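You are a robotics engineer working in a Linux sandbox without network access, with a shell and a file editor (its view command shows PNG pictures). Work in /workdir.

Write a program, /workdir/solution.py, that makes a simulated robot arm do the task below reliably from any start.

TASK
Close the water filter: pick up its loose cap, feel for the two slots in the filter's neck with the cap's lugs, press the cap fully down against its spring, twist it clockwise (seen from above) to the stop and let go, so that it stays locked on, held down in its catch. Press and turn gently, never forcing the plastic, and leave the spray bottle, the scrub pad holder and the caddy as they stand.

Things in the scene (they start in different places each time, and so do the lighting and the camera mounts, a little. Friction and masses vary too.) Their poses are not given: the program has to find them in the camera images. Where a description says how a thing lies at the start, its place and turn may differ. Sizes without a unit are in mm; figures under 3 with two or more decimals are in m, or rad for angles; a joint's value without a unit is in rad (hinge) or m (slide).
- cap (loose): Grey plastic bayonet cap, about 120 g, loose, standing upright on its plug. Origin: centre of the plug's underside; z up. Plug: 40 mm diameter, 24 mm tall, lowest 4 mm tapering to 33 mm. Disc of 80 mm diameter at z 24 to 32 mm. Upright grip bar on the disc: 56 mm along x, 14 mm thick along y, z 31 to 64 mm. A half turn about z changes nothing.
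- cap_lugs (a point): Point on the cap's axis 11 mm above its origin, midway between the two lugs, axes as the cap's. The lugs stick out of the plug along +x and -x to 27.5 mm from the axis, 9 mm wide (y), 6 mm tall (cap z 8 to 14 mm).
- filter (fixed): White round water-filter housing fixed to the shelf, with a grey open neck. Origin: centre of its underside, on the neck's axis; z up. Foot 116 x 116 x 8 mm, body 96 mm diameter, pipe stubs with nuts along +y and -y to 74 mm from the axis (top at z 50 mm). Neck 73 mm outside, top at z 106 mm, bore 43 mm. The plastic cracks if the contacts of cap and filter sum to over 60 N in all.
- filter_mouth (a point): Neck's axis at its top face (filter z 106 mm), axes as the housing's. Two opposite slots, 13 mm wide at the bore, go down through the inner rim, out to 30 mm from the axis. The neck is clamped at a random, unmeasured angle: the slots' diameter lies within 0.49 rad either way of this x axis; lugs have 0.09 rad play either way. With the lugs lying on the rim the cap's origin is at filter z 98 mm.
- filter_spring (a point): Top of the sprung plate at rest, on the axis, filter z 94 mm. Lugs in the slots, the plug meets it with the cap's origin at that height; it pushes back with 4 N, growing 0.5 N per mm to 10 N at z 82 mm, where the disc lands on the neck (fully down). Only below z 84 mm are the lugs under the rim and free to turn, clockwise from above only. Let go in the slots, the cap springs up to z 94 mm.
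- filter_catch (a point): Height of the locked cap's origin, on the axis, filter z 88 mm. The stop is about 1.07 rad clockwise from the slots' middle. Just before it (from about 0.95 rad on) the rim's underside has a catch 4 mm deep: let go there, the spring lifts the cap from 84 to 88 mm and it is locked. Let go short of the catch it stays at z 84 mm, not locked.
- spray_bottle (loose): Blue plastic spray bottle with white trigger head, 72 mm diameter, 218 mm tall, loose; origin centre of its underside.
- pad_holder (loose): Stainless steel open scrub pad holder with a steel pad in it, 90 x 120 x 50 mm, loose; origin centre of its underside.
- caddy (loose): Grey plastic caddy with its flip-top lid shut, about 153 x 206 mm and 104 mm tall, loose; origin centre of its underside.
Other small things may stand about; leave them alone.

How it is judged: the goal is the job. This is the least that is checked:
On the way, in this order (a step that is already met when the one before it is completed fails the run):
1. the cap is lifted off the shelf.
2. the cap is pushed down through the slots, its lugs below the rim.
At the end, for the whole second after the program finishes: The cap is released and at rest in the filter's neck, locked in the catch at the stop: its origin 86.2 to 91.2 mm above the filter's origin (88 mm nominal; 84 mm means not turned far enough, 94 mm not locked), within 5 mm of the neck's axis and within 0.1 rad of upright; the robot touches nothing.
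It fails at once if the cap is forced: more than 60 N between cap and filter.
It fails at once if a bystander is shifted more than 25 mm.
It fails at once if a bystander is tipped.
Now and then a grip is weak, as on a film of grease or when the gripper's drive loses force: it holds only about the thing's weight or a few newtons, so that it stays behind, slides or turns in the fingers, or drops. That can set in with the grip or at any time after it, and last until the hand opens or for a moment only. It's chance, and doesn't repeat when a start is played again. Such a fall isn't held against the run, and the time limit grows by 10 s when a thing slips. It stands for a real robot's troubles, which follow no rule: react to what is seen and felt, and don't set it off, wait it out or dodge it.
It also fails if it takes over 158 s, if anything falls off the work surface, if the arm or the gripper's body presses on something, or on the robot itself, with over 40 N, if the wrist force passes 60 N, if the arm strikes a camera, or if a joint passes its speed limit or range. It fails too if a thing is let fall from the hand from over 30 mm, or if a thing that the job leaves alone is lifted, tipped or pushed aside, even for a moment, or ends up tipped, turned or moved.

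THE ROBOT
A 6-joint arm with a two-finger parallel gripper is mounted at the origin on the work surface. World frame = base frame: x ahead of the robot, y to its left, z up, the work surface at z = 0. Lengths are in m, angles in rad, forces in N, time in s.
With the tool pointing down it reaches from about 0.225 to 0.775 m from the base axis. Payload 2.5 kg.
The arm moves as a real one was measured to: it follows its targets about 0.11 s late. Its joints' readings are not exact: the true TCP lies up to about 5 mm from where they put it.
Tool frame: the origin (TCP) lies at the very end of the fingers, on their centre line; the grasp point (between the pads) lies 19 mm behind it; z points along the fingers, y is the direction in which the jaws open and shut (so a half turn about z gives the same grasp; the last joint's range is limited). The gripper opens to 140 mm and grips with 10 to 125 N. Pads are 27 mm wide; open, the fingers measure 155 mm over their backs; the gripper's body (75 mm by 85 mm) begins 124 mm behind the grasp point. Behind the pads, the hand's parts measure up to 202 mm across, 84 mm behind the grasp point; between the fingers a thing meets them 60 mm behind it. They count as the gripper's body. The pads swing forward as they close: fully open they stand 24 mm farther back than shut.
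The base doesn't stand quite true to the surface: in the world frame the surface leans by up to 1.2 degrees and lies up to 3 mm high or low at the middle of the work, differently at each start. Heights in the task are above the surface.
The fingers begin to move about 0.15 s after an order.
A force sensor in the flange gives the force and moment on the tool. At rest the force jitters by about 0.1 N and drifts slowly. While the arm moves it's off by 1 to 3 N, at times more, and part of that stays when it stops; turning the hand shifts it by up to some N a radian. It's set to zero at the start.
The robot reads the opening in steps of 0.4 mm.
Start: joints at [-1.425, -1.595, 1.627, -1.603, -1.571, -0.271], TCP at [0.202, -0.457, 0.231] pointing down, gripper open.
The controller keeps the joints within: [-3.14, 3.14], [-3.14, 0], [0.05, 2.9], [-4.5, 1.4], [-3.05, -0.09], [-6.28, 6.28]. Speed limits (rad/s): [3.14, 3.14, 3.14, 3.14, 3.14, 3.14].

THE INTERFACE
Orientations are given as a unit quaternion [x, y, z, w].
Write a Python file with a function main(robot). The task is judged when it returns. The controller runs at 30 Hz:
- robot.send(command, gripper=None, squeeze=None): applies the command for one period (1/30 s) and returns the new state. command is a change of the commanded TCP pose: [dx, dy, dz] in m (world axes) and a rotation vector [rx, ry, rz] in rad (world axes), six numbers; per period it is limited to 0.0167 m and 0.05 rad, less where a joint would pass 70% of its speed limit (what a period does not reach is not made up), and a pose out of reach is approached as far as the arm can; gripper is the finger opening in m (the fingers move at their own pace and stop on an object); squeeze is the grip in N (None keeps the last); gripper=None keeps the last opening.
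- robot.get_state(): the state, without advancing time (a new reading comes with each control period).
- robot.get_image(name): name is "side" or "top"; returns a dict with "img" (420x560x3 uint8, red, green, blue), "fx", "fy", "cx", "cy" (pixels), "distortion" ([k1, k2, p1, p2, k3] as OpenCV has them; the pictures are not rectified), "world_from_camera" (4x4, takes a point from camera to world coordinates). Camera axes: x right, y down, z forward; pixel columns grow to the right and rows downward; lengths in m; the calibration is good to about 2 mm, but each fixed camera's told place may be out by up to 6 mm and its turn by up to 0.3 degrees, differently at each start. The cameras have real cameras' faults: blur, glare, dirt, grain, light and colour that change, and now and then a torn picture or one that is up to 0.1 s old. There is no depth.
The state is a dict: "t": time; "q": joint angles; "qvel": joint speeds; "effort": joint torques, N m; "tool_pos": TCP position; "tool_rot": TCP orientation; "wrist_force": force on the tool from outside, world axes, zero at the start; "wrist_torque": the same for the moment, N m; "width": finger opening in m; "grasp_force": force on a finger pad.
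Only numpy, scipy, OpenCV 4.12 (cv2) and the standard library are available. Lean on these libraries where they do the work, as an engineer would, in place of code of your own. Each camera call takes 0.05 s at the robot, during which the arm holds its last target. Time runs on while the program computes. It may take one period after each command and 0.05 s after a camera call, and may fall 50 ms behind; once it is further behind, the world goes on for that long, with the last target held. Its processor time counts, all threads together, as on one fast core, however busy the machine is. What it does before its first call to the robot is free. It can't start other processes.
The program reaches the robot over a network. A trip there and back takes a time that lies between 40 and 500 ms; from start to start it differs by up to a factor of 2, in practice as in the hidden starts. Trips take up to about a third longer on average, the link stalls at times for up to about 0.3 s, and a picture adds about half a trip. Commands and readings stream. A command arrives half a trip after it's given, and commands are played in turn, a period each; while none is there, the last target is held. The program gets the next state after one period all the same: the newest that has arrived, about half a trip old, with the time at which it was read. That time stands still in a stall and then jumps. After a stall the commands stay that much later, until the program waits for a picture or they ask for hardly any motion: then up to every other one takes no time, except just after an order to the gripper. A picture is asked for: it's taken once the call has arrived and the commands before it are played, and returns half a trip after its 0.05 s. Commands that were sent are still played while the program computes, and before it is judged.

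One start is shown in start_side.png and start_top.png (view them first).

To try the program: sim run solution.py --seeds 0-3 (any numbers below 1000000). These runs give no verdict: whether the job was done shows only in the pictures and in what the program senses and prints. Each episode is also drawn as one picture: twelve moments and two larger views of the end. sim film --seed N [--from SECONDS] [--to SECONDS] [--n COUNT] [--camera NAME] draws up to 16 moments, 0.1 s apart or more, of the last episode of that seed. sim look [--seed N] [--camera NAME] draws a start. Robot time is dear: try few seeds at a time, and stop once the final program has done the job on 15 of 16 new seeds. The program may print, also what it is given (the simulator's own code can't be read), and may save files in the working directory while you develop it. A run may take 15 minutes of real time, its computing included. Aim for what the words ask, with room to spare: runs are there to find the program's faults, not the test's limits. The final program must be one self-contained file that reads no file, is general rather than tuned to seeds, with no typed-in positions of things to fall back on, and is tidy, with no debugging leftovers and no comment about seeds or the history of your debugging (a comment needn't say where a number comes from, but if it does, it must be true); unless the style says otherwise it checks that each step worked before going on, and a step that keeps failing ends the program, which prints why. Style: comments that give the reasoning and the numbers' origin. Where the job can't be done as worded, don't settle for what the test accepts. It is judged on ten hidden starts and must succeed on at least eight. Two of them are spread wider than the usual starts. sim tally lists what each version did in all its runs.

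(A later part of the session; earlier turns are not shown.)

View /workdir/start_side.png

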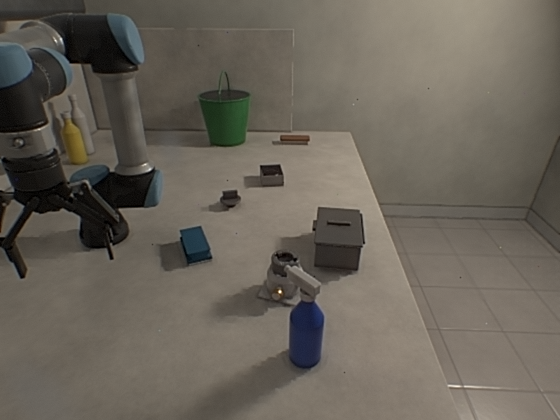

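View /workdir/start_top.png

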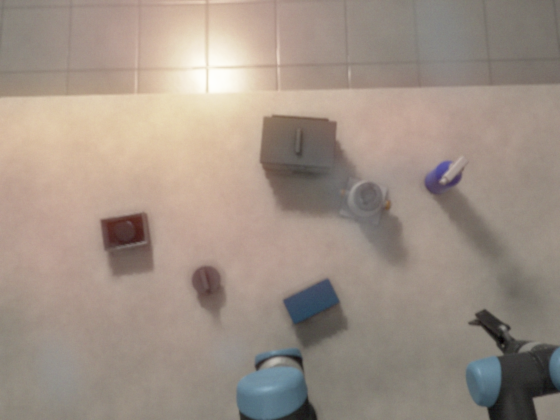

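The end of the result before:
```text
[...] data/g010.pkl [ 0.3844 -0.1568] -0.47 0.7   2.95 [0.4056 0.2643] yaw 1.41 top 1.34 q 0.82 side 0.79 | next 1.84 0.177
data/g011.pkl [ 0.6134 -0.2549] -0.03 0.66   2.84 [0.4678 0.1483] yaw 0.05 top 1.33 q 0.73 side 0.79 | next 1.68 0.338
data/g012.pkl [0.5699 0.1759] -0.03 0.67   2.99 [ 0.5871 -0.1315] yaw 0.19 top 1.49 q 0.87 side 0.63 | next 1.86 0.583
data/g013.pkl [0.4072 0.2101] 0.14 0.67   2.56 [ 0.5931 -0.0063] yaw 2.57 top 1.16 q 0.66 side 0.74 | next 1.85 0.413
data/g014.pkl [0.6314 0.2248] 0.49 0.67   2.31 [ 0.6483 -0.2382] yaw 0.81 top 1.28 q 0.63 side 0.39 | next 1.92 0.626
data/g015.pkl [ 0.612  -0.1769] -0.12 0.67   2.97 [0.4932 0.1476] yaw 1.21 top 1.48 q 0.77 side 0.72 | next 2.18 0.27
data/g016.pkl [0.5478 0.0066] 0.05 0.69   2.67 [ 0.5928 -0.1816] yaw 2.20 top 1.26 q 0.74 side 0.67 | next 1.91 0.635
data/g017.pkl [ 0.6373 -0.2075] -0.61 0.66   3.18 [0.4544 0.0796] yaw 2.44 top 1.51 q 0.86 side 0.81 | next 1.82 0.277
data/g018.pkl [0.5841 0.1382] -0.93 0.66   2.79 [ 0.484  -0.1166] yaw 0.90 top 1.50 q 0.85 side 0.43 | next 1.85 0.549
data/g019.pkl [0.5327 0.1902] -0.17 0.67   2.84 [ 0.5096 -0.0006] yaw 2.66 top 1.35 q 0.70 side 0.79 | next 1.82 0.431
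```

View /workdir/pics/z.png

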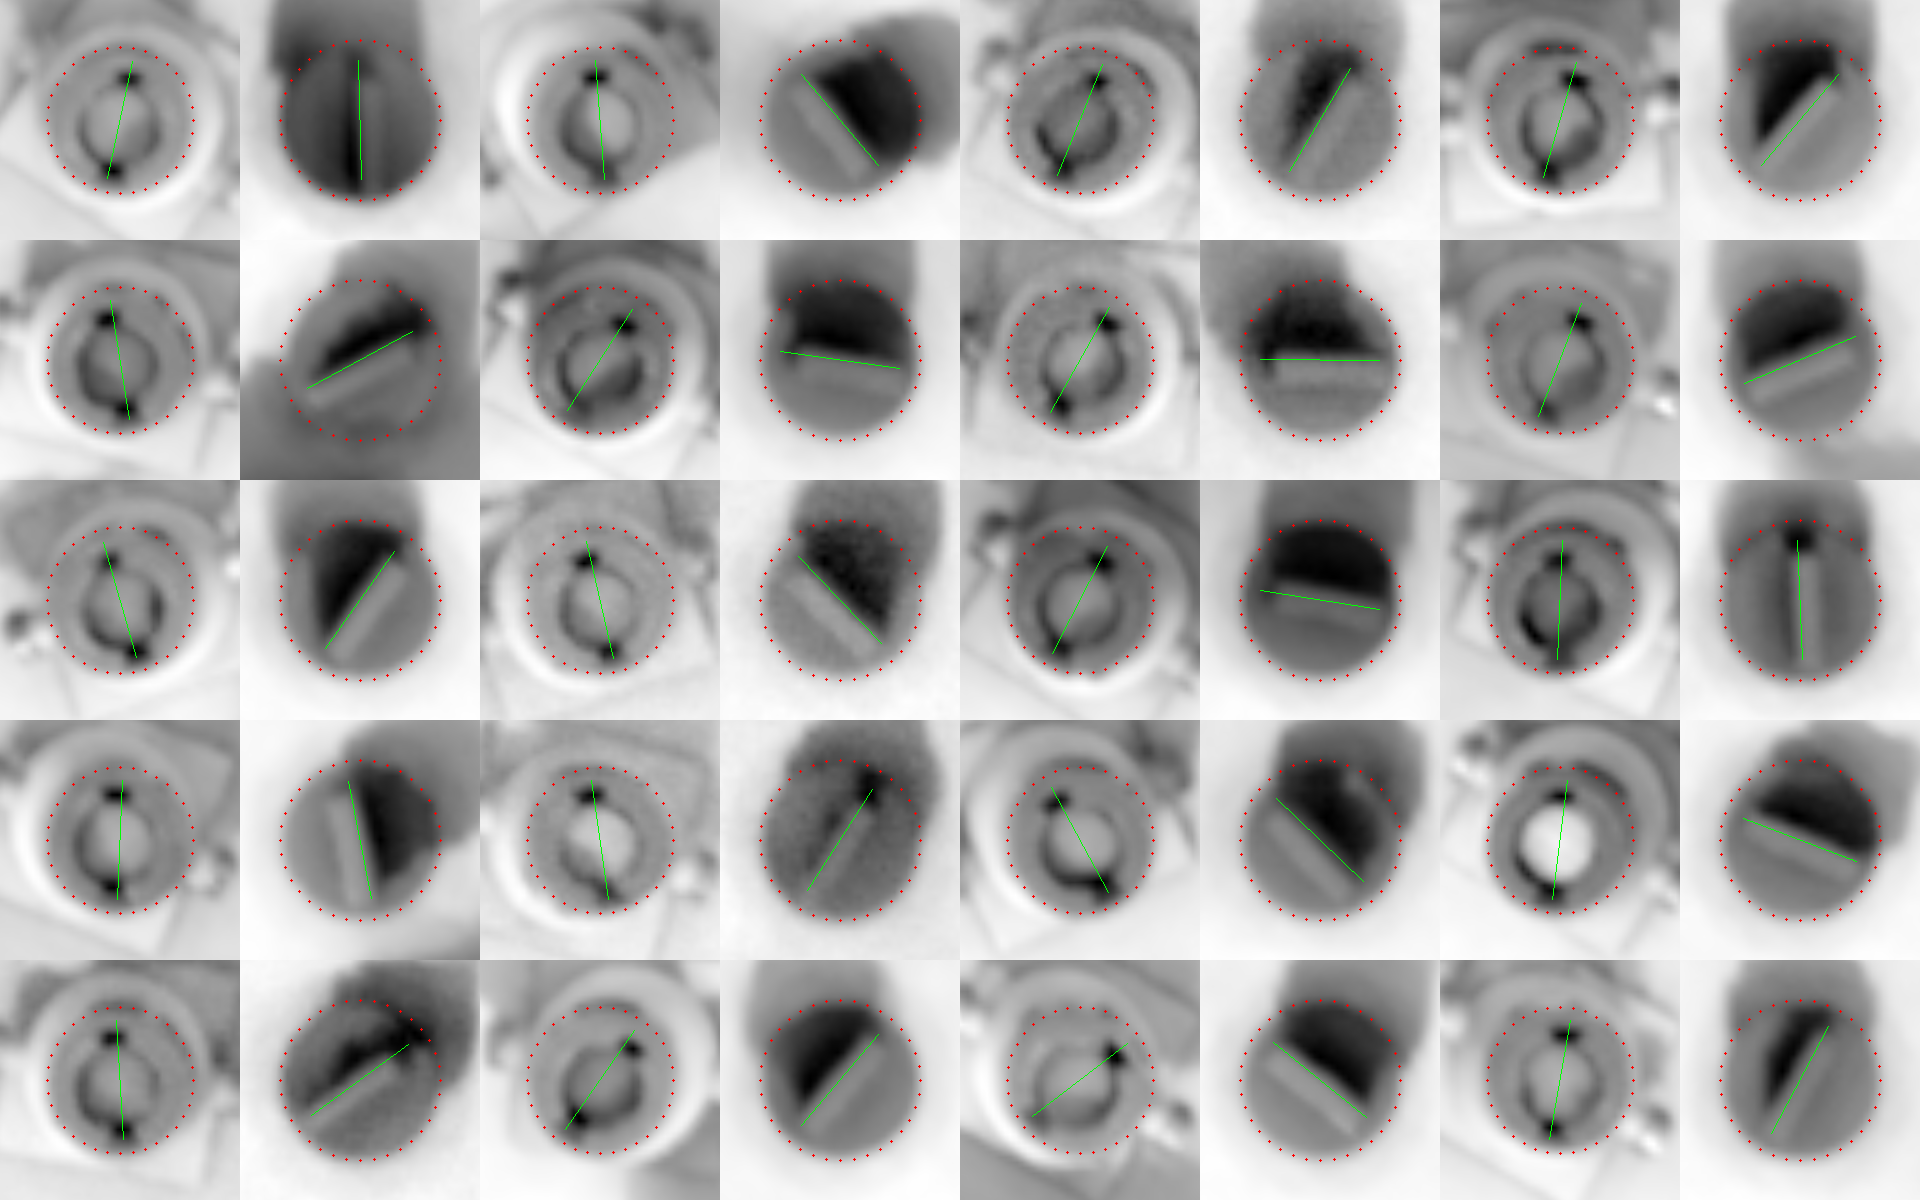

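```bash
cd /workdir; cat > exp1_body.py <<'E'

import pickle
from scipy.spatial.transform import Rotation
LOG=[]
class Arm:
    def __init__(s,robot):
        s.r=robot; s.s=robot.get_state(); s.pos=np.array(s.s['tool_pos']); x=Rotation.from_quat(s.s['tool_rot']).as_matrix()[:,0]; s.yaw=np.arctan2(x[1],x[0]); s.tag=''; s.g=.14
    def step(s,d=(0,0,0),dy=0,g=None,sq=None):
        s.pos=s.pos+d; s.yaw+=dy
        if g is not None: s.g=g
        s.s=s.r.send([*d,0,0,dy],g,sq); LOG.append(dict(s.s,cmd=s.pos.copy(),cyaw=s.yaw,tag=s.tag,g=s.g))
    def wait(s,T):
        for _ in range(int(T*30)): s.step()
    def move(s,p,yaw=None,v=.25,w=.9):
        d=np.array(p)-s.pos; dy=0 if yaw is None else yaw-s.yaw
        n=int(max(np.linalg.norm(d)/v,abs(dy)/w,.2)*30*1.57)+1
        for k in np.diff(.5-.5*np.cos(np.linspace(0,np.pi,n+1))): s.step(d*k,dy*k)
    def touch(s,zmin,v,f):
        f0=np.array(s.s['wrist_force'])
        while s.pos[2]>zmin and s.s['wrist_force'][2]-f0[2]<f: s.step((0,0,-v/30))
def main(robot):
    top=View([robot.get_image('top') for _ in range(3)]); side=View([robot.get_image('side')])
    F,sy=find_filter(top); c=find_cap(top,side,F)[0]; print(F,sy,c)
    a=Arm(robot)
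    try:
        a.tag='go'; a.step(g=.045,sq=10); a.move(a.pos+[0,0,.05]); a.move([*F,.28],-np.pi/4); a.move([*F,.122]); a.wait(1)
        a.tag='top'; a.touch(.09,.002,2); a.wait(1.2); z=a.s['tool_pos'][2]
        a.tag='up'; a.move([*F,z+.006]); a.step(g=.11); a.wait(1.5)
        P=F.copy()
        for yaw in(-np.pi/4,np.pi/4):
            a.tag='pos%.1f'%yaw; a.move([*P,z-.022],yaw); a.wait(1)
            a.tag='pinch%.1f'%yaw
            for g in np.arange(.11,.066,-.015/30):
                a.step(g=g)
                if np.linalg.norm(a.s['wrist_force'][:2])>15: break
            a.wait(1.2); a.step(g=.11); a.wait(1)
        a.move([*P,z+.03])
    finally: pickle.dump(LOG,open('log.pkl','wb'))
E
cat vis.py exp1_body.py > exp1.py; sim run exp1.py --seeds 3
cat > show.py <<'E'
import pickle,sys,numpy as np
from scipy.spatial.transform import Rotation as R
np.set_printoptions(precision=2,suppress=True,floatmode='fixed',linewidth=200)
L=pickle.load(open(sys.argv[1],'rb')); k=int(sys.argv[2]); a,b=(float(x) for x in sys.argv[3:5]) if len(sys.argv)>3 else (0,999)
for i,s in list(enumerate(L))[::k]:
    if a<=s['t']<=b:
        x=R.from_quat(s['tool_rot']).as_matrix()[:,0]
        print('%.2f %-8s cmd'%(s['t'],s['tag']),s['cmd']*1e3,'err',(s['tool_pos']-s['cmd'])*1e3,'yaw %.3f %.3f'%(s['cyaw'],np.arctan2(x[1],x[0])),'F',s['wrist_force'],'M',s['wrist_torque'],'w %.1f/%.1f gf %.1f'%(s['width']*1e3,s['g']*1e3,s['grasp_force']))
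E
python3 show.py log.pkl 6
```

```text
seed 3: ran (40.18 s, 0.71 s of it while the program computed)
  peaks (forces smoothed over 0.04 s; joint_speed as a share of its limit): {'wrist_N': 22.36, 'joint_speed': 0.28}
  printed:
    [0.51557972 0.11317564] -0.2792526803190931 (np.float64(2.6822187264110817), array([ 0.4715058 , -0.10969421]), np.float64(2.4413072628289836), np.float32(1.3260063), np.float64(0.7767857142857143), np.float64(0.5794267188285532))
seed 3 drawn, picture: /workdir/pics/film_21_3.png
1 run
3.89 go       cmd [ 202.42 -457.20  231.20] err [0.00 0.00 0.00] yaw -1.154 -1.154 F [-0.07  0.01 -0.08] M [ 0.01 -0.00 -0.00] w 140.1/45.0 gf 0.0
4.08 go       cmd [ 202.42 -457.20  263.92] err [  0.00   0.00 -32.73] yaw -1.154 -1.154 F [-0.23 -0.11 -0.22] M [-0.01  0.00  0.00] w 140.1/45.0 gf 0.0
4.27 go       cmd [ 202.63 -456.83  281.20] err [ -0.20  -0.37 -50.00] yaw -1.154 -1.154 F [ 0.08  0.11 -0.17] M [ 0.00  0.01 -0.00] w 140.1/45.0 gf 0.0
4.49 go       cmd [ 205.68 -451.27  281.19] err [ -3.28  -5.78 -49.28] yaw -1.150 -1.154 F [-0.35 -0.04 -1.18] M [-0.00  0.01 -0.00] w 140.1/45.0 gf 0.0
4.68 go       cmd [ 212.33 -439.16  281.16] err [ -9.91 -17.99 -29.39] yaw -1.142 -1.154 F [-0.07 -0.86 -2.10] M [-0.01  0.01 -0.01] w 101.0/45.0 gf 0.0
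4.88 go       cmd [ 222.41 -420.79  281.12] err [-19.87 -36.72  -1.96] yaw -1.130 -1.154 F [-0.07  0.17 -0.41] M [-0.00  0.01 -0.00] w 53.0/45.0 gf 0.0
5.08 go       cmd [ 235.70 -396.59  281.07] err [-31.32 -57.07   0.05] yaw -1.115 -1.152 F [ 0.48 -1.28 -0.73] M [-0.04  0.02  0.00] w 44.9/45.0 gf 0.0
5.28 go       cmd [ 251.88 -367.13  281.01] err [-42.05 -76.59   0.12] yaw -1.096 -1.145 F [ 0.02 -0.91 -1.45] M [-0.04  0.02  0.01] w 44.9/45.0 gf 0.0
5.49 go       cmd [ 270.56 -333.09  280.94] err [-51.34 -93.52   0.16] yaw -1.074 -1.134 F [ 0.02 -1.20 -1.51] M [-0.03  0.02  0.00] w 44.9/45.0 gf 0.0
5.67 go       cmd [ 291.32 -295.28  280.86] err [ -61.42 -111.97    0.22] yaw -1.049 -1.122 F [-0.73 -0.67  0.03] M [-0.03  0.02 -0.01] w 44.9/45.0 gf 0.0
5.86 go       cmd [ 313.67 -254.58  280.77] err [ -69.42 -126.62    0.27] yaw -1.023 -1.105 F [-0.61 -1.11 -1.27] M [-0.03  0.03  0.00] w 44.9/45.0 gf 0.0
6.07 go       cmd [ 337.08 -211.94  280.68] err [ -74.43 -135.86    0.30] yaw -0.996 -1.083 F [-0.11 -1.61 -0.56] M [-0.03  0.01 -0.00] w 44.9/45.0 gf 0.0
6.26 go       cmd [ 361.00 -168.37  280.59] err [ -79.26 -144.74    0.33] yaw -0.967 -1.061 F [-0.62  0.74 -0.69] M [-0.02  0.02  0.00] w 44.9/45.0 gf 0.0
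6.45 go       cmd [ 384.88 -124.88  280.50] err [ -82.37 -150.51    0.34] yaw -0.939 -1.037 F [-0.12 -1.05 -0.90] M [-0.00  0.02  0.00] w 44.9/45.0 gf 0.0
6.66 go       cmd [408.15 -82.50 280.41] err [ -81.72 -149.40    0.37] yaw -0.912 -1.008 F [-0.46  0.43 -1.29] M [-0.01  0.01 -0.01] w 44.9/45.0 gf 0.0
6.89 go       cmd [430.26 -42.22 280.33] err [ -76.11 -139.22    0.32] yaw -0.886 -0.976 F [-0.21 -0.55 -2.19] M [ 0.02  0.00 -0.00] w 44.9/45.0 gf 0.0
7.08 go       cmd [450.71  -4.97 280.25] err [ -73.65 -134.71    0.32] yaw -0.862 -0.949 F [ 0.40 -0.58 -0.82] M [ 0.00  0.00 -0.00] w 44.9/45.0 gf 0.0
7.29 go       cmd [469.01  28.35 280.18] err [ -68.12 -124.50    0.31] yaw -0.840 -0.920 F [-1.21 -0.88 -1.26] M [ 0.02  0.02 -0.01] w 44.9/45.0 gf 0.0
7.47 go       cmd [484.73  56.98 280.12] err [ -64.38 -117.72    0.30] yaw -0.822 -0.898 F [ 0.63 -0.19 -0.65] M [ 0.01  0.01 -0.01] w 44.9/45.0 gf 0.0
7.67 go       cmd [497.50  80.25 280.07] err [ -56.81 -103.87    0.27] yaw -0.807 -0.874 F [-0.75 -0.60  0.13] M [ 0.02 -0.00 -0.01] w 44.9/45.0 gf 0.0
7.89 go       cmd [507.03  97.60 280.03] err [-44.68 -81.68   0.22] yaw -0.795 -0.848 F [-1.11 -1.18  0.38] M [ 0.02  0.00 -0.01] w 44.9/45.0 gf 0.0
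8.07 go       cmd [513.08 108.63 280.01] err [-35.98 -65.76   0.17] yaw -0.788 -0.831 F [-0.26 -0.32 -0.78] M [ 0.03  0.01 -0.01] w 44.9/45.0 gf 0.0
8.27 go       cmd [515.53 113.08 280.00] err [-24.17 -44.15   0.11] yaw -0.785 -0.814 F [-0.41  0.09  0.12] M [ 0.03 -0.01 -0.00] w 44.9/45.0 gf 0.0
8.43 go       cmd [515.58 113.18 269.42] err [-14.69 -26.82  10.64] yaw -0.785 -0.803 F [-0.39 -0.39 -0.23] M [ 0.03 -0.00 -0.01] w 44.9/45.0 gf 0.0
8.67 go       cmd [515.58 113.18 233.13] err [-5.25 -9.57 46.86] yaw -0.785 -0.791 F [-0.65  0.08 -0.49] M [0.05 0.00 0.00] w 44.9/45.0 gf 0.0
8.86 go       cmd [515.58 113.18 184.57] err [-1.09 -1.96 95.42] yaw -0.785 -0.787 F [-0.39 -0.23 -1.37] M [ 0.03 -0.00  0.00] w 44.9/45.0 gf 0.0
9.06 go       cmd [515.58 113.18 142.29] err [  0.15  -0.05 133.53] yaw -0.785 -0.785 F [-0.39  0.74  0.32] M [0.02 0.02 0.01] w 44.9/45.0 gf 0.0
9.27 go       cmd [515.58 113.18 122.43] err [  0.31  -0.01 124.52] yaw -0.785 -0.785 F [-1.24 -0.17 -0.39] M [ 0.01  0.02 -0.00] w 44.9/45.0 gf 0.0
9.46 go       cmd [515.58 113.18 122.00] err [ 0.31 -0.01 81.19] yaw -0.785 -0.785 F [-0.46 -0.63 -0.34] M [ 0.01  0.01 -0.00] w 44.9/45.0 gf 0.0
9.61 go       cmd [515.58 113.18 122.00] err [ 0.16 -0.00 45.54] yaw -0.785 -0.785 F [-0.47 -0.81 -0.66] M [ 0.00 -0.00 -0.00] w 44.9/45.0 gf 0.0
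9.87 go       cmd [515.58 113.18 122.00] err [-0.18  0.00  5.51] yaw -0.785 -0.785 F [-0.55 -0.02 -1.42] M [0.01 0.01 0.00] w 44.9/45.0 gf 0.0
10.04 go       cmd [515.58 113.18 122.00] err [-0.10  0.00  0.13] yaw -0.785 -0.785 F [-0.40  0.44 -0.29] M [ 0.01  0.01 -0.00] w 44.9/45.0 gf 0.0
10.28 go       cmd [515.58 113.18 122.00] err [-0.00  0.00 -0.00] yaw -0.785 -0.785 F [-0.55  0.11 -0.09] M [ 0.01  0.00 -0.00] w 44.9/45.0 gf 0.0
10.49 top      cmd [515.58 113.18 121.67] err [ 0.00 -0.00  0.33] yaw -0.785 -0.785 F [-0.68 -0.01 -0.08] M [ 0.01  0.02 -0.01] w 44.9/45.0 gf 0.0
10.65 top      cmd [515.58 113.18 121.27] err [-0.00 -0.00  0.73] yaw -0.785 -0.785 F [-0.58  0.22 -0.44] M [ 0.02  0.00 -0.01] w 44.9/45.0 gf 0.0
10.88 top      cmd [515.58 113.18 120.87] err [0.00 0.00 1.13] yaw -0.785 -0.785 F [-0.44  0.00 -0.29] M [0.01 0.01 0.00] w 44.9/45.0 gf 0.0
11.07 top      cmd [515.58 113.18 120.47] err [ 0.01 -0.00  1.29] yaw -0.785 -0.785 F [-0.33  0.06 -0.64] M [0.01 0.00 0.01] w 44.9/45.0 gf 0.0
11.25 top      cmd [515.58 113.18 120.07] err [-0.01 -0.00  1.37] yaw -0.785 -0.785 F [-0.59  0.08 -0.48] M [ 0.00  0.01 -0.00] w 44.9/45.0 gf 0.0
11.49 top      cmd [515.58 113.18 119.67] err [0.00 0.00 1.34] yaw -0.785 -0.785 F [-0.74 -0.13 -0.82] M [ 0.02  0.02 -0.01] w 44.9/45.0 gf 0.0
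11.67 top      cmd [515.58 113.18 119.27] err [-0.00 -0.00  1.32] yaw -0.785 -0.785 F [-0.62  0.07 -0.91] M [ 0.01  0.03 -0.00] w 44.9/45.0 gf 0.0
11.88 top      cmd [515.58 113.18 118.87] err [ 0.00 -0.00  1.30] yaw -0.785 -0.785 F [-0.69 -0.14 -0.90] M [ 0.01  0.01 -0.00] w 44.9/45.0 gf 0.0
12.07 top      cmd [515.58 113.18 118.47] err [ 0.00 -0.00  1.30] yaw -0.785 -0.785 F [-0.70 -0.21 -1.01] M [ 0.00  0.01 -0.01] w 44.9/45.0 gf 0.0
12.25 top      cmd [515.58 113.18 118.07] err [-0.00 -0.00  1.29] yaw -0.785 -0.785 F [-0.29 -0.12 -0.98] M [ 0.02  0.00 -0.00] w 44.9/45.0 gf 0.0
12.48 top      cmd [515.58 113.18 117.67] err [-0.00 -0.00  1.25] yaw -0.785 -0.785 F [-0.56 -0.01 -0.97] M [ 0.01  0.01 -0.00] w 44.9/45.0 gf 0.0
12.67 top      cmd [515.58 113.18 117.27] err [0.00 0.00 1.38] yaw -0.785 -0.785 F [-0.66  0.00 -1.01] M [ 0.01  0.01 -0.00] w 44.9/45.0 gf 0.0
12.84 top      cmd [515.58 113.18 116.87] err [ 0.00 -0.00  1.37] yaw -0.785 -0.785 F [-0.88  0.31 -0.60] M [ 0.01  0.02 -0.01] w 44.9/45.0 gf 0.0
13.08 top      cmd [515.58 113.18 116.47] err [-0.01  0.00  1.25] yaw -0.785 -0.785 F [-0.81  0.17 -1.13] M [ 0.01  0.01 -0.01] w 44.9/45.0 gf 0.0
13.28 top      cmd [515.58 113.18 116.07] err [ 0.00 -0.00  1.27] yaw -0.785 -0.785 F [-1.10 -0.38 -0.90] M [0.00 0.01 0.00] w 44.9/45.0 gf 0.0
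13.49 top      cmd [515.58 113.18 115.67] err [0.00 0.00 1.28] yaw -0.785 -0.785 F [-0.48  0.23 -0.93] M [0.02 0.01 0.00] w 44.9/45.0 gf 0.0
13.69 top      cmd [515.58 113.18 115.27] err [-0.01  0.00  1.25] yaw -0.785 -0.785 F [-0.39  0.23 -0.82] M [0.03 0.01 0.00] w 44.9/45.0 gf 0.0
13.87 top      cmd [515.58 113.18 114.87] err [0.00 0.00 1.43] yaw -0.785 -0.785 F [-0.40  0.29 -0.97] M [ 0.01  0.00 -0.00] w 44.9/45.0 gf 0.0
14.07 top      cmd [515.58 113.18 114.47] err [-0.00  0.00  1.32] yaw -0.785 -0.785 F [-0.66  0.56 -0.72] M [ 0.02  0.02 -0.02] w 44.9/45.0 gf 0.0
14.26 top      cmd [515.58 113.18 114.07] err [ 0.00 -0.00  1.32] yaw -0.785 -0.785 F [-0.63  0.51 -0.79] M [0.02 0.01 0.00] w 44.9/45.0 gf 0.0
14.45 top      cmd [515.58 113.18 113.67] err [-0.00  0.00  1.34] yaw -0.785 -0.785 F [-0.52  0.19 -0.98] M [0.01 0.01 0.00] w 44.9/45.0 gf 0.0
14.68 top      cmd [515.58 113.18 113.27] err [-0.00 -0.00  1.27] yaw -0.785 -0.785 F [-1.06  0.43 -0.96] M [ 0.01  0.02 -0.01] w 44.9/45.0 gf 0.0
14.85 top      cmd [515.58 113.18 112.87] err [0.00 0.00 1.36] yaw -0.785 -0.785 F [-1.20  0.15 -0.74] M [ 0.02  0.02 -0.00] w 44.9/45.0 gf 0.0
15.04 top      cmd [515.58 113.18 112.47] err [-0.00 -0.00  1.33] yaw -0.785 -0.785 F [-1.39 -0.23 -0.91] M [ 0.01  0.02 -0.01] w 44.9/45.0 gf 0.0
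15.28 top      cmd [515.58 113.18 112.07] err [-0.00 -0.00  1.31] yaw -0.785 -0.785 F [-1.12 -0.07 -0.63] M [ 0.01  0.01 -0.00] w 44.9/45.0 gf 0.0
15.47 top      cmd [515.58 113.18 111.67] err [-0.00  0.00  1.34] yaw -0.785 -0.785 F [-0.62 -0.16 -0.80] M [ 0.01  0.01 -0.01] w 44.9/45.0 gf 0.0
15.65 top      cmd [515.58 113.18 111.27] err [ 0.01 -0.00  1.35] yaw -0.785 -0.785 F [-0.15 -0.04 -0.42] M [ 0.02  0.01 -0.00] w 44.9/45.0 gf 0.0
15.86 top      cmd [515.58 113.18 110.87] err [ 0.01 -0.00  1.42] yaw -0.785 -0.785 F [-0.08 -0.19 -0.59] M [0.00 0.01 0.00] w 44.9/45.0 gf 0.0
16.07 top      cmd [515.58 113.18 110.47] err [-0.00 -0.00  1.28] yaw -0.785 -0.785 F [-0.15 -0.34 -0.84] M [-0.00  0.00 -0.01] w 44.9/45.0 gf 0.0
16.23 top      cmd [515.58 113.18 110.07] err [-0.00  0.00  1.40] yaw -0.785 -0.785 F [ 0.00 -0.61  0.04] M [ 0.00  0.00 -0.01] w 44.9/45.0 gf 0.0
16.44 top      cmd [515.58 113.18 109.67] err [-0.00 -0.00  1.34] yaw -0.785 -0.785 F [-0.35 -0.37 -0.18] M [-0.01  0.01 -0.01] w 44.9/45.0 gf 0.0
16.69 top      cmd [515.58 113.18 109.27] err [0.01 0.00 1.27] yaw -0.785 -0.785 F [-0.84 -0.54 -0.63] M [-0.00  0.02 -0.00] w 44.9/45.0 gf 0.0
16.88 top      cmd [515.58 113.18 108.87] err [-0.00 -0.00  1.25] yaw -0.785 -0.785 F [-0.95 -0.35 -0.90] M [ 0.01  0.01 -0.02] w 44.9/45.0 gf 0.0
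17.09 top      cmd [515.58 113.18 108.47] err [-0.00 -0.00  1.24] yaw -0.785 -0.785 F [-0.67  0.10 -0.33] M [ 0.00  0.01 -0.01] w 44.9/45.0 gf 0.0
17.21 top      cmd [515.58 113.18 108.07] err [-0.00 -0.00  1.45] yaw -0.785 -0.785 F [-0.36 -0.02 -0.29] M [ 0.01  0.01 -0.00] w 44.9/45.0 gf 0.0
17.46 top      cmd [515.58 113.18 107.67] err [-0.00 -0.00  1.34] yaw -0.785 -0.785 F [-0.63  0.22 -0.20] M [0.00 0.01 0.00] w 44.9/45.0 gf 0.0
17.68 top      cmd [515.58 113.18 107.27] err [-0.00 -0.00  1.28] yaw -0.785 -0.785 F [-0.39 -0.04 -0.16] M [ 0.01  0.01 -0.00] w 44.9/45.0 gf 0.0
17.88 top      cmd [515.58 113.18 106.87] err [ 0.00 -0.00  1.25] yaw -0.785 -0.785 F [-0.17  0.45 -0.38] M [ 0.02  0.00 -0.00] w 44.9/45.0 gf 0.0
18.07 top      cmd [515.58 113.18 106.47] err [-0.00 -0.00  1.25] yaw -0.785 -0.785 F [-0.22  0.18 -0.25] M [ 0.01  0.00 -0.00] w 44.9/45.0 gf 0.0
18.28 top      cmd [515.58 113.18 106.07] err [-0.00  0.00  1.25] yaw -0.785 -0.785 F [ 0.22 -0.36 -0.09] M [ 0.00 -0.00  0.00] w 44.9/45.0 gf 0.0
18.49 top      cmd [515.58 113.18 105.67] err [-0.00 -0.00  1.31] yaw -0.785 -0.785 F [ 0.40 -0.82 -0.19] M [-0.00  0.01  0.00] w 44.9/45.0 gf 0.0
18.69 top      cmd [515.58 113.18 105.27] err [ 0.00 -0.00  1.33] yaw -0.785 -0.785 F [ 0.12 -0.07 -0.55] M [ 0.01 -0.00 -0.00] w 44.9/45.0 gf 0.0
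18.85 top      cmd [515.58 113.18 104.87] err [-0.00  0.00  1.37] yaw -0.785 -0.785 F [ 0.20 -0.12 -0.54] M [0.00 0.01 0.00] w 44.9/45.0 gf 0.0
19.07 top      cmd [515.58 113.18 104.47] err [-0.01 -0.00  1.30] yaw -0.785 -0.785 F [ 0.20 -0.24 -0.76] M [0.01 0.00 0.00] w 44.9/45.0 gf 0.0
19.28 top      cmd [515.58 113.18 104.07] err [-0.00 -0.00  1.28] yaw -0.785 -0.785 F [-0.31 -0.46 -0.18] M [-0.00  0.00 -0.00] w 44.9/45.0 gf 0.0
19.41 top      cmd [515.58 113.18 103.67] err [-0.00 -0.00  1.46] yaw -0.785 -0.785 F [-0.36 -0.45 -0.05] M [-0.01  0.01 -0.01] w 44.9/45.0 gf 0.0
19.69 top      cmd [515.58 113.18 103.27] err [0.05 0.01 1.40] yaw -0.785 -0.785 F [-1.05 -0.40  2.80] M [0.06 0.29 0.01] w 44.9/45.0 gf 1.5
19.86 top      cmd [515.58 113.18 103.27] err [0.13 0.04 1.30] yaw -0.785 -0.785 F [-2.70 -0.28  6.30] M [0.11 0.76 0.03] w 44.9/45.0 gf 3.3
20.09 top      cmd [515.58 113.18 103.27] err [0.22 0.07 1.15] yaw -0.785 -0.785 F [-5.56  0.11 12.30] M [0.19 1.49 0.08] w 44.9/45.0 gf 6.1
20.28 top      cmd [515.58 113.18 103.27] err [0.30 0.11 1.04] yaw -0.785 -0.785 F [-7.47 -0.28 16.22] M [0.24 2.06 0.10] w 44.9/45.0 gf 8.3
20.48 top      cmd [515.58 113.18 103.27] err [0.31 0.10 1.04] yaw -0.785 -0.785 F [-8.06 -0.27 16.42] M [0.23 2.12 0.11] w 44.9/45.0 gf 8.4
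20.69 top      cmd [515.58 113.18 103.27] err [0.31 0.11 1.04] yaw -0.785 -0.785 F [-7.76 -0.19 16.38] M [0.23 2.12 0.11] w 44.9/45.0 gf 8.4
20.89 top      cmd [515.58 113.18 103.27] err [0.31 0.10 1.04] yaw -0.785 -0.785 F [-7.93 -0.30 16.48] M [0.25 2.12 0.11] w 44.9/45.0 gf 8.4
21.08 up       cmd [515.58 113.18 107.87] err [ 0.31  0.10 -3.57] yaw -0.785 -0.785 F [-8.05 -0.16 16.52] M [0.24 2.11 0.11] w 44.9/45.0 gf 8.4
21.28 up       cmd [515.58 113.18 110.30] err [ 0.31  0.10 -6.00] yaw -0.785 -0.785 F [-8.01 -0.34 16.45] M [0.24 2.11 0.12] w 44.9/110.0 gf 8.4
21.48 up       cmd [515.58 113.18 110.30] err [ 0.31  0.10 -6.00] yaw -0.785 -0.785 F [-7.98 -0.06 16.51] M [0.23 2.11 0.11] w 44.9/110.0 gf 8.4
21.69 up       cmd [515.58 113.18 110.30] err [-0.05  0.01 -3.88] yaw -0.785 -0.785 F [-0.25  0.21 -0.50] M [ 0.01 -0.00  0.00] w 44.9/110.0 gf 0.0
21.89 up       cmd [515.58 113.18 110.30] err [ 0.06  0.00 -0.16] yaw -0.785 -0.785 F [ 0.06  0.08 -0.54] M [ 0.01  0.01 -0.00] w 44.9/110.0 gf 0.0
22.07 up       cmd [515.58 113.18 110.30] err [ 0.00 -0.00 -0.00] yaw -0.785 -0.785 F [-0.28  0.07 -0.68] M [0.01 0.02 0.00] w 79.7/110.0 gf 0.0
22.23 up       cmd [515.58 113.18 110.30] err [0.00 0.00 0.01] yaw -0.785 -0.785 F [-0.18  0.13 -0.50] M [0.01 0.01 0.00] w 109.9/110.0 gf 0.0
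22.46 up       cmd [515.58 113.18 110.30] err [ 0.00 -0.00  0.00] yaw -0.785 -0.785 F [-0.30  0.53 -0.68] M [0.01 0.01 0.00] w 109.9/110.0 gf 0.0
22.65 up       cmd [515.58 113.18 110.30] err [-0.00  0.00 -0.00] yaw -0.785 -0.785 F [-0.10 -0.04 -0.34] M [ 0.01 -0.00  0.01] w 109.9/110.0 gf 0.0
22.89 pos-0.8  cmd [515.58 113.18 100.63] err [ 0.00 -0.00  9.67] yaw -0.785 -0.785 F [-0.20  0.39 -0.52] M [ 0.01  0.00 -0.00] w 109.9/110.0 gf 0.0
23.05 pos-0.8  cmd [515.58 113.18  82.30] err [-0.00 -0.00 27.99] yaw -0.785 -0.785 F [-0.12  0.10 -0.69] M [0.01 0.01 0.00] w 109.9/110.0 gf 0.0
23.27 pos-0.8  cmd [515.58 113.18  82.30] err [ 0.00  0.00 28.01] yaw -0.785 -0.785 F [-0.08  0.29 -0.70] M [0.02 0.01 0.00] w 109.9/110.0 gf 0.0
23.49 pos-0.8  cmd [515.58 113.18  82.30] err [ 0.31 -0.00 19.55] yaw -0.785 -0.785 F [-0.24 -0.15  0.14] M [ 0.01 -0.00  0.00] w 109.9/110.0 gf 0.0
23.67 pos-0.8  cmd [515.58 113.18  82.30] err [-0.24  0.00  2.38] yaw -0.785 -0.785 F [-0.26 -0.00 -1.65] M [0.02 0.01 0.01] w 109.9/110.0 gf 0.0
23.89 pos-0.8  cmd [515.58 113.18  82.30] err [-0.02 -0.00  0.00] yaw -0.785 -0.785 F [-0.73  0.39 -0.13] M [ 0.01  0.01 -0.01] w 109.9/110.0 gf 0.0
24.02 pos-0.8  cmd [515.58 113.18  82.30] err [-0.01  0.00 -0.01] yaw -0.785 -0.785 F [-0.89  0.34  0.12] M [ 0.01  0.02 -0.01] w 109.9/110.0 gf 0.0
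24.29 pinch-0.8 cmd [515.58 113.18  82.30] err [ 0.00 -0.00  0.00] yaw -0.785 -0.785 F [-1.20  0.21 -0.08] M [ 0.01  0.00 -0.00] w 109.9/107.5 gf 0.0
24.49 pinch-0.8 cmd [515.58 113.18  82.30] err [-0.00  0.00  0.00] yaw -0.785 -0.785 F [-1.12  0.26  0.17] M [0.01 0.01 0.00] w 109.9/104.5 gf 0.0
24.62 pinch-0.8 cmd [515.58 113.18  82.30] err [-0.00  0.00  0.00] yaw -0.785 -0.785 F [-0.95  0.18 -0.11] M [ 0.01  0.01 -0.00] w 109.9/101.5 gf 0.0
24.88 pinch-0.8 cmd [515.58 113.18  82.30] err [-0.00  0.00  0.00] yaw -0.785 -0.785 F [-1.16  0.28 -0.14] M [ 0.02  0.01 -0.01] w 108.7/98.5 gf 0.0
25.09 pinch-0.8 cmd [515.58 113.18  82.30] err [-0.00  0.00  0.00] yaw -0.785 -0.785 F [-0.95  0.20  0.06] M [ 0.02  0.01 -0.00] w 105.7/95.5 gf 0.0
25.29 pinch-0.8 cmd [515.58 113.18  82.30] err [ 0.00 -0.00  0.00] yaw -0.785 -0.785 F [-0.71  0.55  0.07] M [ 0.02  0.02 -0.01] w 102.6/92.5 gf 0.0
25.46 pinch-0.8 cmd [515.58 113.18  82.30] err [ 0.00 -0.00  0.00] yaw -0.785 -0.785 F [-1.11  0.33 -0.03] M [0.00 0.01 0.00] w 100.2/89.5 gf 0.0
25.68 pinch-0.8 cmd [515.58 113.18  82.30] err [-0.00  0.00  0.00] yaw -0.785 -0.785 F [-0.97  0.18 -0.02] M [ 0.02  0.01 -0.00] w 97.1/86.5 gf 0.0
25.87 pinch-0.8 cmd [515.58 113.18  82.30] err [ 0.00 -0.00  0.00] yaw -0.785 -0.785 F [-0.96  0.03  0.06] M [ 0.01  0.01 -0.01] w 94.0/83.5 gf 0.0
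26.07 pinch-0.8 cmd [515.58 113.18  82.30] err [-0.00  0.00  0.00] yaw -0.785 -0.785 F [-0.90  0.36 -0.11] M [ 0.01  0.00 -0.01] w 91.3/80.5 gf 0.0
26.27 pinch-0.8 cmd [515.58 113.18  82.30] err [ 0.00 -0.00  0.00] yaw -0.785 -0.785 F [-1.00  0.49 -0.07] M [ 0.01  0.01 -0.00] w 88.2/77.5 gf 0.0
26.48 pinch-0.8 cmd [515.58 113.18  82.30] err [0.61 0.57 0.40] yaw -0.785 -0.785 F [3.83 5.20 0.95] M [ 1.66 -1.36 -0.04] w 85.1/74.5 gf 3.1
26.67 pinch-0.8 cmd [515.58 113.18  82.30] err [1.20 1.15 0.75] yaw -0.785 -0.785 F [8.45 9.29 1.36] M [ 3.16 -2.82 -0.10] w 82.8/71.5 gf 6.2
26.86 pinch-0.8 cmd [515.58 113.18  82.30] err [1.87 1.81 1.13] yaw -0.785 -0.785 F [13.16 14.28  1.65] M [ 4.96 -4.59 -0.16] w 80.1/70.0 gf 10.1
27.08 pinch-0.8 cmd [515.58 113.18  82.30] err [1.95 1.88 1.16] yaw -0.785 -0.785 F [13.50 13.79  1.74] M [ 4.91 -4.62 -0.17] w 79.7/70.0 gf 10.1
27.25 pinch-0.8 cmd [515.58 113.18  82.30] err [1.95 1.88 1.16] yaw -0.785 -0.785 F [13.63 13.96  1.68] M [ 4.92 -4.62 -0.17] w 79.7/70.0 gf 10.1
27.49 pinch-0.8 cmd [515.58 113.18  82.30] err [1.94 1.89 1.16] yaw -0.785 -0.785 F [13.64 14.22  1.74] M [ 4.92 -4.62 -0.16] w 79.7/70.0 gf 10.1
27.63 pinch-0.8 cmd [515.58 113.18  82.30] err [1.94 1.89 1.16] yaw -0.785 -0.785 F [13.63 13.95  1.58] M [ 4.91 -4.61 -0.16] w 79.7/70.0 gf 10.1
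27.88 pinch-0.8 cmd [515.58 113.18  82.30] err [1.94 1.88 1.16] yaw -0.785 -0.785 F [13.54 14.10  1.90] M [ 4.93 -4.62 -0.17] w 79.7/70.0 gf 10.1
28.09 pinch-0.8 cmd [515.58 113.18  82.30] err [1.94 1.89 1.16] yaw -0.785 -0.785 F [13.47 14.04  1.78] M [ 4.93 -4.61 -0.16] w 79.7/110.0 gf 10.1
28.29 pinch-0.8 cmd [515.58 113.18  82.30] err [1.94 1.89 1.16] yaw -0.785 -0.785 F [13.69 13.96  1.82] M [ 4.93 -4.62 -0.17] w 79.7/110.0 gf 10.1
28.48 pinch-0.8 cmd [515.58 113.18  82.30] err [1.95 1.89 1.16] yaw -0.785 -0.785 F [13.57 13.98  1.81] M [ 4.93 -4.62 -0.17] w 79.7/110.0 gf 10.1
28.69 pinch-0.8 cmd [515.58 113.18  82.30] err [1.41 1.43 0.89] yaw -0.785 -0.785 F [ 0.22  1.12 -1.49] M [ 0.17 -0.14 -0.01] w 84.0/110.0 gf 0.3
28.83 pinch-0.8 cmd [515.58 113.18  82.30] err [-0.00  0.04  0.01] yaw -0.785 -0.785 F [-0.20  0.23 -1.08] M [0.01 0.00 0.00] w 109.9/110.0 gf 0.0
29.02 pos0.8   cmd [515.58 113.18  82.30] err [-0.00  0.00  0.00] yaw -0.783 -0.785 F [ 0.00  0.22 -1.16] M [ 0.02  0.01 -0.00] w 109.9/110.0 gf 0.0
29.25 pos0.8   cmd [515.58 113.18  82.30] err [-0.00  0.00  0.00] yaw -0.750 -0.785 F [-0.12  0.35 -1.04] M [0.01 0.01 0.00] w 109.9/110.0 gf 0.0
29.48 pos0.8   cmd [515.58 113.18  82.30] err [ 0.00 -0.00  0.00] yaw -0.678 -0.785 F [-0.21  0.22 -0.93] M [0.02 0.00 0.00] w 109.9/110.0 gf 0.0
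29.67 pos0.8   cmd [515.58 113.18  82.30] err [ 0.00 -0.00  0.00] yaw -0.571 -0.785 F [ 0.12  0.17 -0.93] M [ 0.02  0.01 -0.01] w 109.9/110.0 gf 0.0
29.86 pos0.8   cmd [515.58 113.18  82.30] err [-0.00  0.00  0.00] yaw -0.435 -0.767 F [-0.23  0.15 -0.55] M [ 0.01  0.00 -0.01] w 109.9/110.0 gf 0.0
30.08 pos0.8   cmd [515.58 113.18  82.30] err [ 0.00 -0.00  0.00] yaw -0.276 -0.701 F [-0.47  0.14 -0.67] M [ 0.01  0.01 -0.01] w 109.9/110.0 gf 0.0
30.27 pos0.8   cmd [515.58 113.18  82.30] err [ 0.00 -0.00  0.00] yaw -0.104 -0.614 F [-0.63 -0.21 -0.77] M [ 0.01  0.01 -0.00] w 109.9/110.0 gf 0.0
30.49 pos0.8   cmd [515.58 113.18  82.30] err [ 0.00 -0.00  0.00] yaw 0.074 -0.476 F [-0.85 -0.09 -1.58] M [ 0.01  0.01 -0.01] w 109.9/110.0 gf 0.0
30.62 pos0.8   cmd [515.58 113.18  82.30] err [-0.00  0.00  0.00] yaw 0.248 -0.383 F [-0.74 -0.17 -0.43] M [0.01 0.02 0.00] w 109.9/110.0 gf 0.0
30.88 pos0.8   cmd [515.58 113.18  82.30] err [-0.01 -0.00 -0.00] yaw 0.410 -0.170 F [-0.02 -0.01  0.02] M [ 0.00  0.01 -0.00] w 109.9/110.0 gf 0.0
31.08 pos0.8   cmd [515.58 113.18  82.30] err [-0.01 -0.00 -0.00] yaw 0.550 0.007 F [-0.25  0.09 -0.87] M [0.01 0.02 0.01] w 109.9/110.0 gf 0.0
31.27 pos0.8   cmd [515.58 113.18  82.30] err [-0.00 -0.00 -0.00] yaw 0.662 0.176 F [-1.54  0.15 -1.07] M [ 0.01  0.02 -0.01] w 109.9/110.0 gf 0.0
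31.48 pos0.8   cmd [515.58 113.18  82.30] err [ 0.00 -0.00  0.00] yaw 0.740 0.350 F [-1.04  0.35 -1.29] M [ 0.01  0.02 -0.00] w 109.9/110.0 gf 0.0
31.68 pos0.8   cmd [515.58 113.18  82.30] err [-0.00 -0.00 -0.00] yaw 0.780 0.493 F [-1.00  0.19 -0.62] M [-0.00  0.03  0.01] w 109.9/110.0 gf 0.0
31.89 pos0.8   cmd [515.58 113.18  82.30] err [-0.00 -0.00 -0.00] yaw 0.785 0.626 F [-0.90 -0.62 -1.38] M [-0.00  0.02  0.00] w 109.9/110.0 gf 0.0
32.07 pos0.8   cmd [515.58 113.18  82.30] err [-0.00 -0.00 -0.00] yaw 0.785 0.707 F [-1.40 -0.20 -1.05] M [-0.00  0.03  0.01] w 109.9/110.0 gf 0.0
32.29 pos0.8   cmd [515.58 113.18  82.30] err [-0.00 -0.00 -0.00] yaw 0.785 0.769 F [-2.21 -0.40 -1.08] M [-0.01  0.04  0.01] w 109.9/110.0 gf 0.0
32.46 pos0.8   cmd [515.58 113.18  82.30] err [-0.00 -0.00 -0.00] yaw 0.785 0.784 F [-2.28 -0.88 -0.80] M [-0.01  0.03  0.01] w 109.9/110.0 gf 0.0
32.68 pos0.8   cmd [515.58 113.18  82.30] err [-0.00 -0.00 -0.00] yaw 0.785 0.785 F [-2.10 -0.88 -0.51] M [-0.01  0.04  0.00] w 109.9/110.0 gf 0.0
32.86 pinch0.8 cmd [515.58 113.18  82.30] err [-0.00 -0.00 -0.00] yaw 0.785 0.785 F [-2.14 -0.90 -0.71] M [-0.00  0.04  0.00] w 109.9/109.0 gf 0.0
33.08 pinch0.8 cmd [515.58 113.18  82.30] err [-0.00 -0.00 -0.00] yaw 0.785 0.785 F [-2.26 -0.90 -0.77] M [-0.01  0.04  0.00] w 109.9/106.0 gf 0.0
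33.28 pinch0.8 cmd [515.58 113.18  82.30] err [-0.00 -0.00 -0.00] yaw 0.785 0.785 F [-2.10 -0.90 -0.65] M [-0.01  0.03  0.00] w 109.9/103.0 gf 0.0
33.48 pinch0.8 cmd [515.58 113.18  82.30] err [-0.00 -0.00 -0.00] yaw 0.785 0.785 F [-2.42 -1.00 -0.84] M [-0.01  0.03  0.01] w 109.9/100.0 gf 0.0
33.64 pinch0.8 cmd [515.58 113.18  82.30] err [-0.00 -0.00 -0.00] yaw 0.785 0.785 F [-2.11 -0.86 -0.58] M [-0.02  0.03  0.00] w 108.0/97.0 gf 0.0
33.86 pinch0.8 cmd [515.58 113.18  82.30] err [-0.00 -0.00 -0.00] yaw 0.785 0.785 F [-2.11 -0.84 -0.65] M [-0.00  0.03  0.00] w 104.5/94.0 gf 0.0
34.08 pinch0.8 cmd [515.58 113.18  82.30] err [-0.00 -0.00 -0.00] yaw 0.785 0.785 F [-2.16 -1.09 -0.82] M [-0.01  0.04 -0.00] w 101.4/91.0 gf 0.0
34.24 pinch0.8 cmd [515.58 113.18  82.30] err [-0.00 -0.00 -0.00] yaw 0.785 0.785 F [-2.23 -0.88 -0.82] M [-0.01  0.03  0.00] w 99.1/88.0 gf 0.0
34.45 pinch0.8 cmd [515.58 113.18  82.30] err [-0.00 -0.00 -0.00] yaw 0.785 0.785 F [-1.98 -0.80 -0.69] M [-0.01  0.03  0.00] w 96.7/85.0 gf 0.0
34.67 pinch0.8 cmd [515.58 113.18  82.30] err [-0.00 -0.00 -0.00] yaw 0.785 0.785 F [-2.24 -0.81 -0.58] M [-0.00  0.04  0.00] w 93.7/82.0 gf 0.0
34.87 pinch0.8 cmd [515.58 113.18  82.30] err [-0.00 -0.00 -0.00] yaw 0.785 0.785 F [-2.05 -0.97 -0.82] M [-0.01  0.03  0.00] w 90.6/79.0 gf 0.0
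35.09 pinch0.8 cmd [515.58 113.18  82.30] err [-0.00 -0.00 -0.00] yaw 0.785 0.785 F [-2.23 -0.89 -0.73] M [-0.01  0.04  0.01] w 87.1/76.0 gf 0.0
35.23 pinch0.8 cmd [515.58 113.18  82.30] err [-0.00 -0.00 -0.00] yaw 0.785 0.785 F [-2.17 -0.98 -0.88] M [-0.01  0.04  0.01] w 85.1/73.0 gf 0.0
35.43 pinch0.8 cmd [515.58 113.18  82.30] err [-0.00 -0.00 -0.00] yaw 0.785 0.785 F [-2.24 -0.87 -0.96] M [-0.01  0.04 -0.00] w 82.0/70.0 gf 0.0
35.64 pinch0.8 cmd [515.58 113.18  82.30] err [-0.00 -0.00 -0.00] yaw 0.785 0.785 F [-2.12 -0.73 -0.96] M [-0.01  0.04  0.01] w 78.9/67.0 gf 0.0
35.88 pinch0.8 cmd [515.58 113.18  82.30] err [-0.46  0.56  0.03] yaw 0.785 0.786 F [-9.02  4.12  7.29] M [1.71 2.68 0.07] w 75.5/66.5 gf 4.3
36.08 pinch0.8 cmd [515.58 113.18  82.30] err [-1.03  1.26  0.19] yaw 0.785 0.786 F [-15.68   7.11  14.42] M [2.92 5.05 0.17] w 72.8/66.5 gf 7.8
36.29 pinch0.8 cmd [515.58 113.18  82.30] err [-1.07  1.31  0.21] yaw 0.785 0.787 F [-16.33   7.04  14.42] M [2.92 5.07 0.18] w 72.8/66.5 gf 7.9
36.46 pinch0.8 cmd [515.58 113.18  82.30] err [-1.07  1.31  0.21] yaw 0.785 0.787 F [-16.19   7.03  14.35] M [2.92 5.08 0.17] w 72.8/66.5 gf 7.9
36.68 pinch0.8 cmd [515.58 113.18  82.30] err [-1.07  1.31  0.21] yaw 0.785 0.787 F [-15.98   7.11  14.24] M [2.92 5.07 0.19] w 72.8/66.5 gf 7.9
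36.85 pinch0.8 cmd [515.58 113.18  82.30] err [-1.07  1.31  0.21] yaw 0.785 0.787 F [-16.01   7.15  14.28] M [2.93 5.09 0.18] w 72.8/66.5 gf 7.9
37.01 pinch0.8 cmd [515.58 113.18  82.30] err [-1.07  1.31  0.21] yaw 0.785 0.787 F [-16.02   7.14  14.47] M [2.92 5.08 0.18] w 72.8/110.0 gf 7.9
37.29 pinch0.8 cmd [515.58 113.18  82.30] err [-1.07  1.31  0.21] yaw 0.785 0.787 F [-15.86   7.08  14.46] M [2.94 5.08 0.18] w 72.8/110.0 gf 7.9
37.48 pinch0.8 cmd [515.58 113.18  82.30] err [-1.07  1.32  0.21] yaw 0.785 0.787 F [-15.99   7.10  14.49] M [2.93 5.09 0.17] w 72.8/110.0 gf 7.9
37.67 pinch0.8 cmd [515.58 113.18  82.30] err [-0.55  0.72  0.20] yaw 0.785 0.786 F [-1.77 -2.49 -0.95] M [-0.18  0.02  0.00] w 78.6/110.0 gf 0.0
37.88 pinch0.8 cmd [515.58 113.18  82.30] err [-0.00  0.00  0.01] yaw 0.785 0.785 F [-2.32 -0.94 -1.10] M [-0.01  0.05  0.00] w 109.9/110.0 gf 0.0
38.09 pinch0.8 cmd [515.58 113.18 100.27] err [ -0.00  -0.00 -17.97] yaw 0.785 0.785 F [-2.27 -0.95 -0.97] M [-0.01  0.04 -0.00] w 109.9/110.0 gf 0.0
38.28 pinch0.8 cmd [515.58 113.18 134.30] err [ -0.00  -0.00 -52.00] yaw 0.785 0.785 F [-2.41 -1.18 -1.15] M [-0.02  0.03  0.00] w 109.9/110.0 gf 0.0
```

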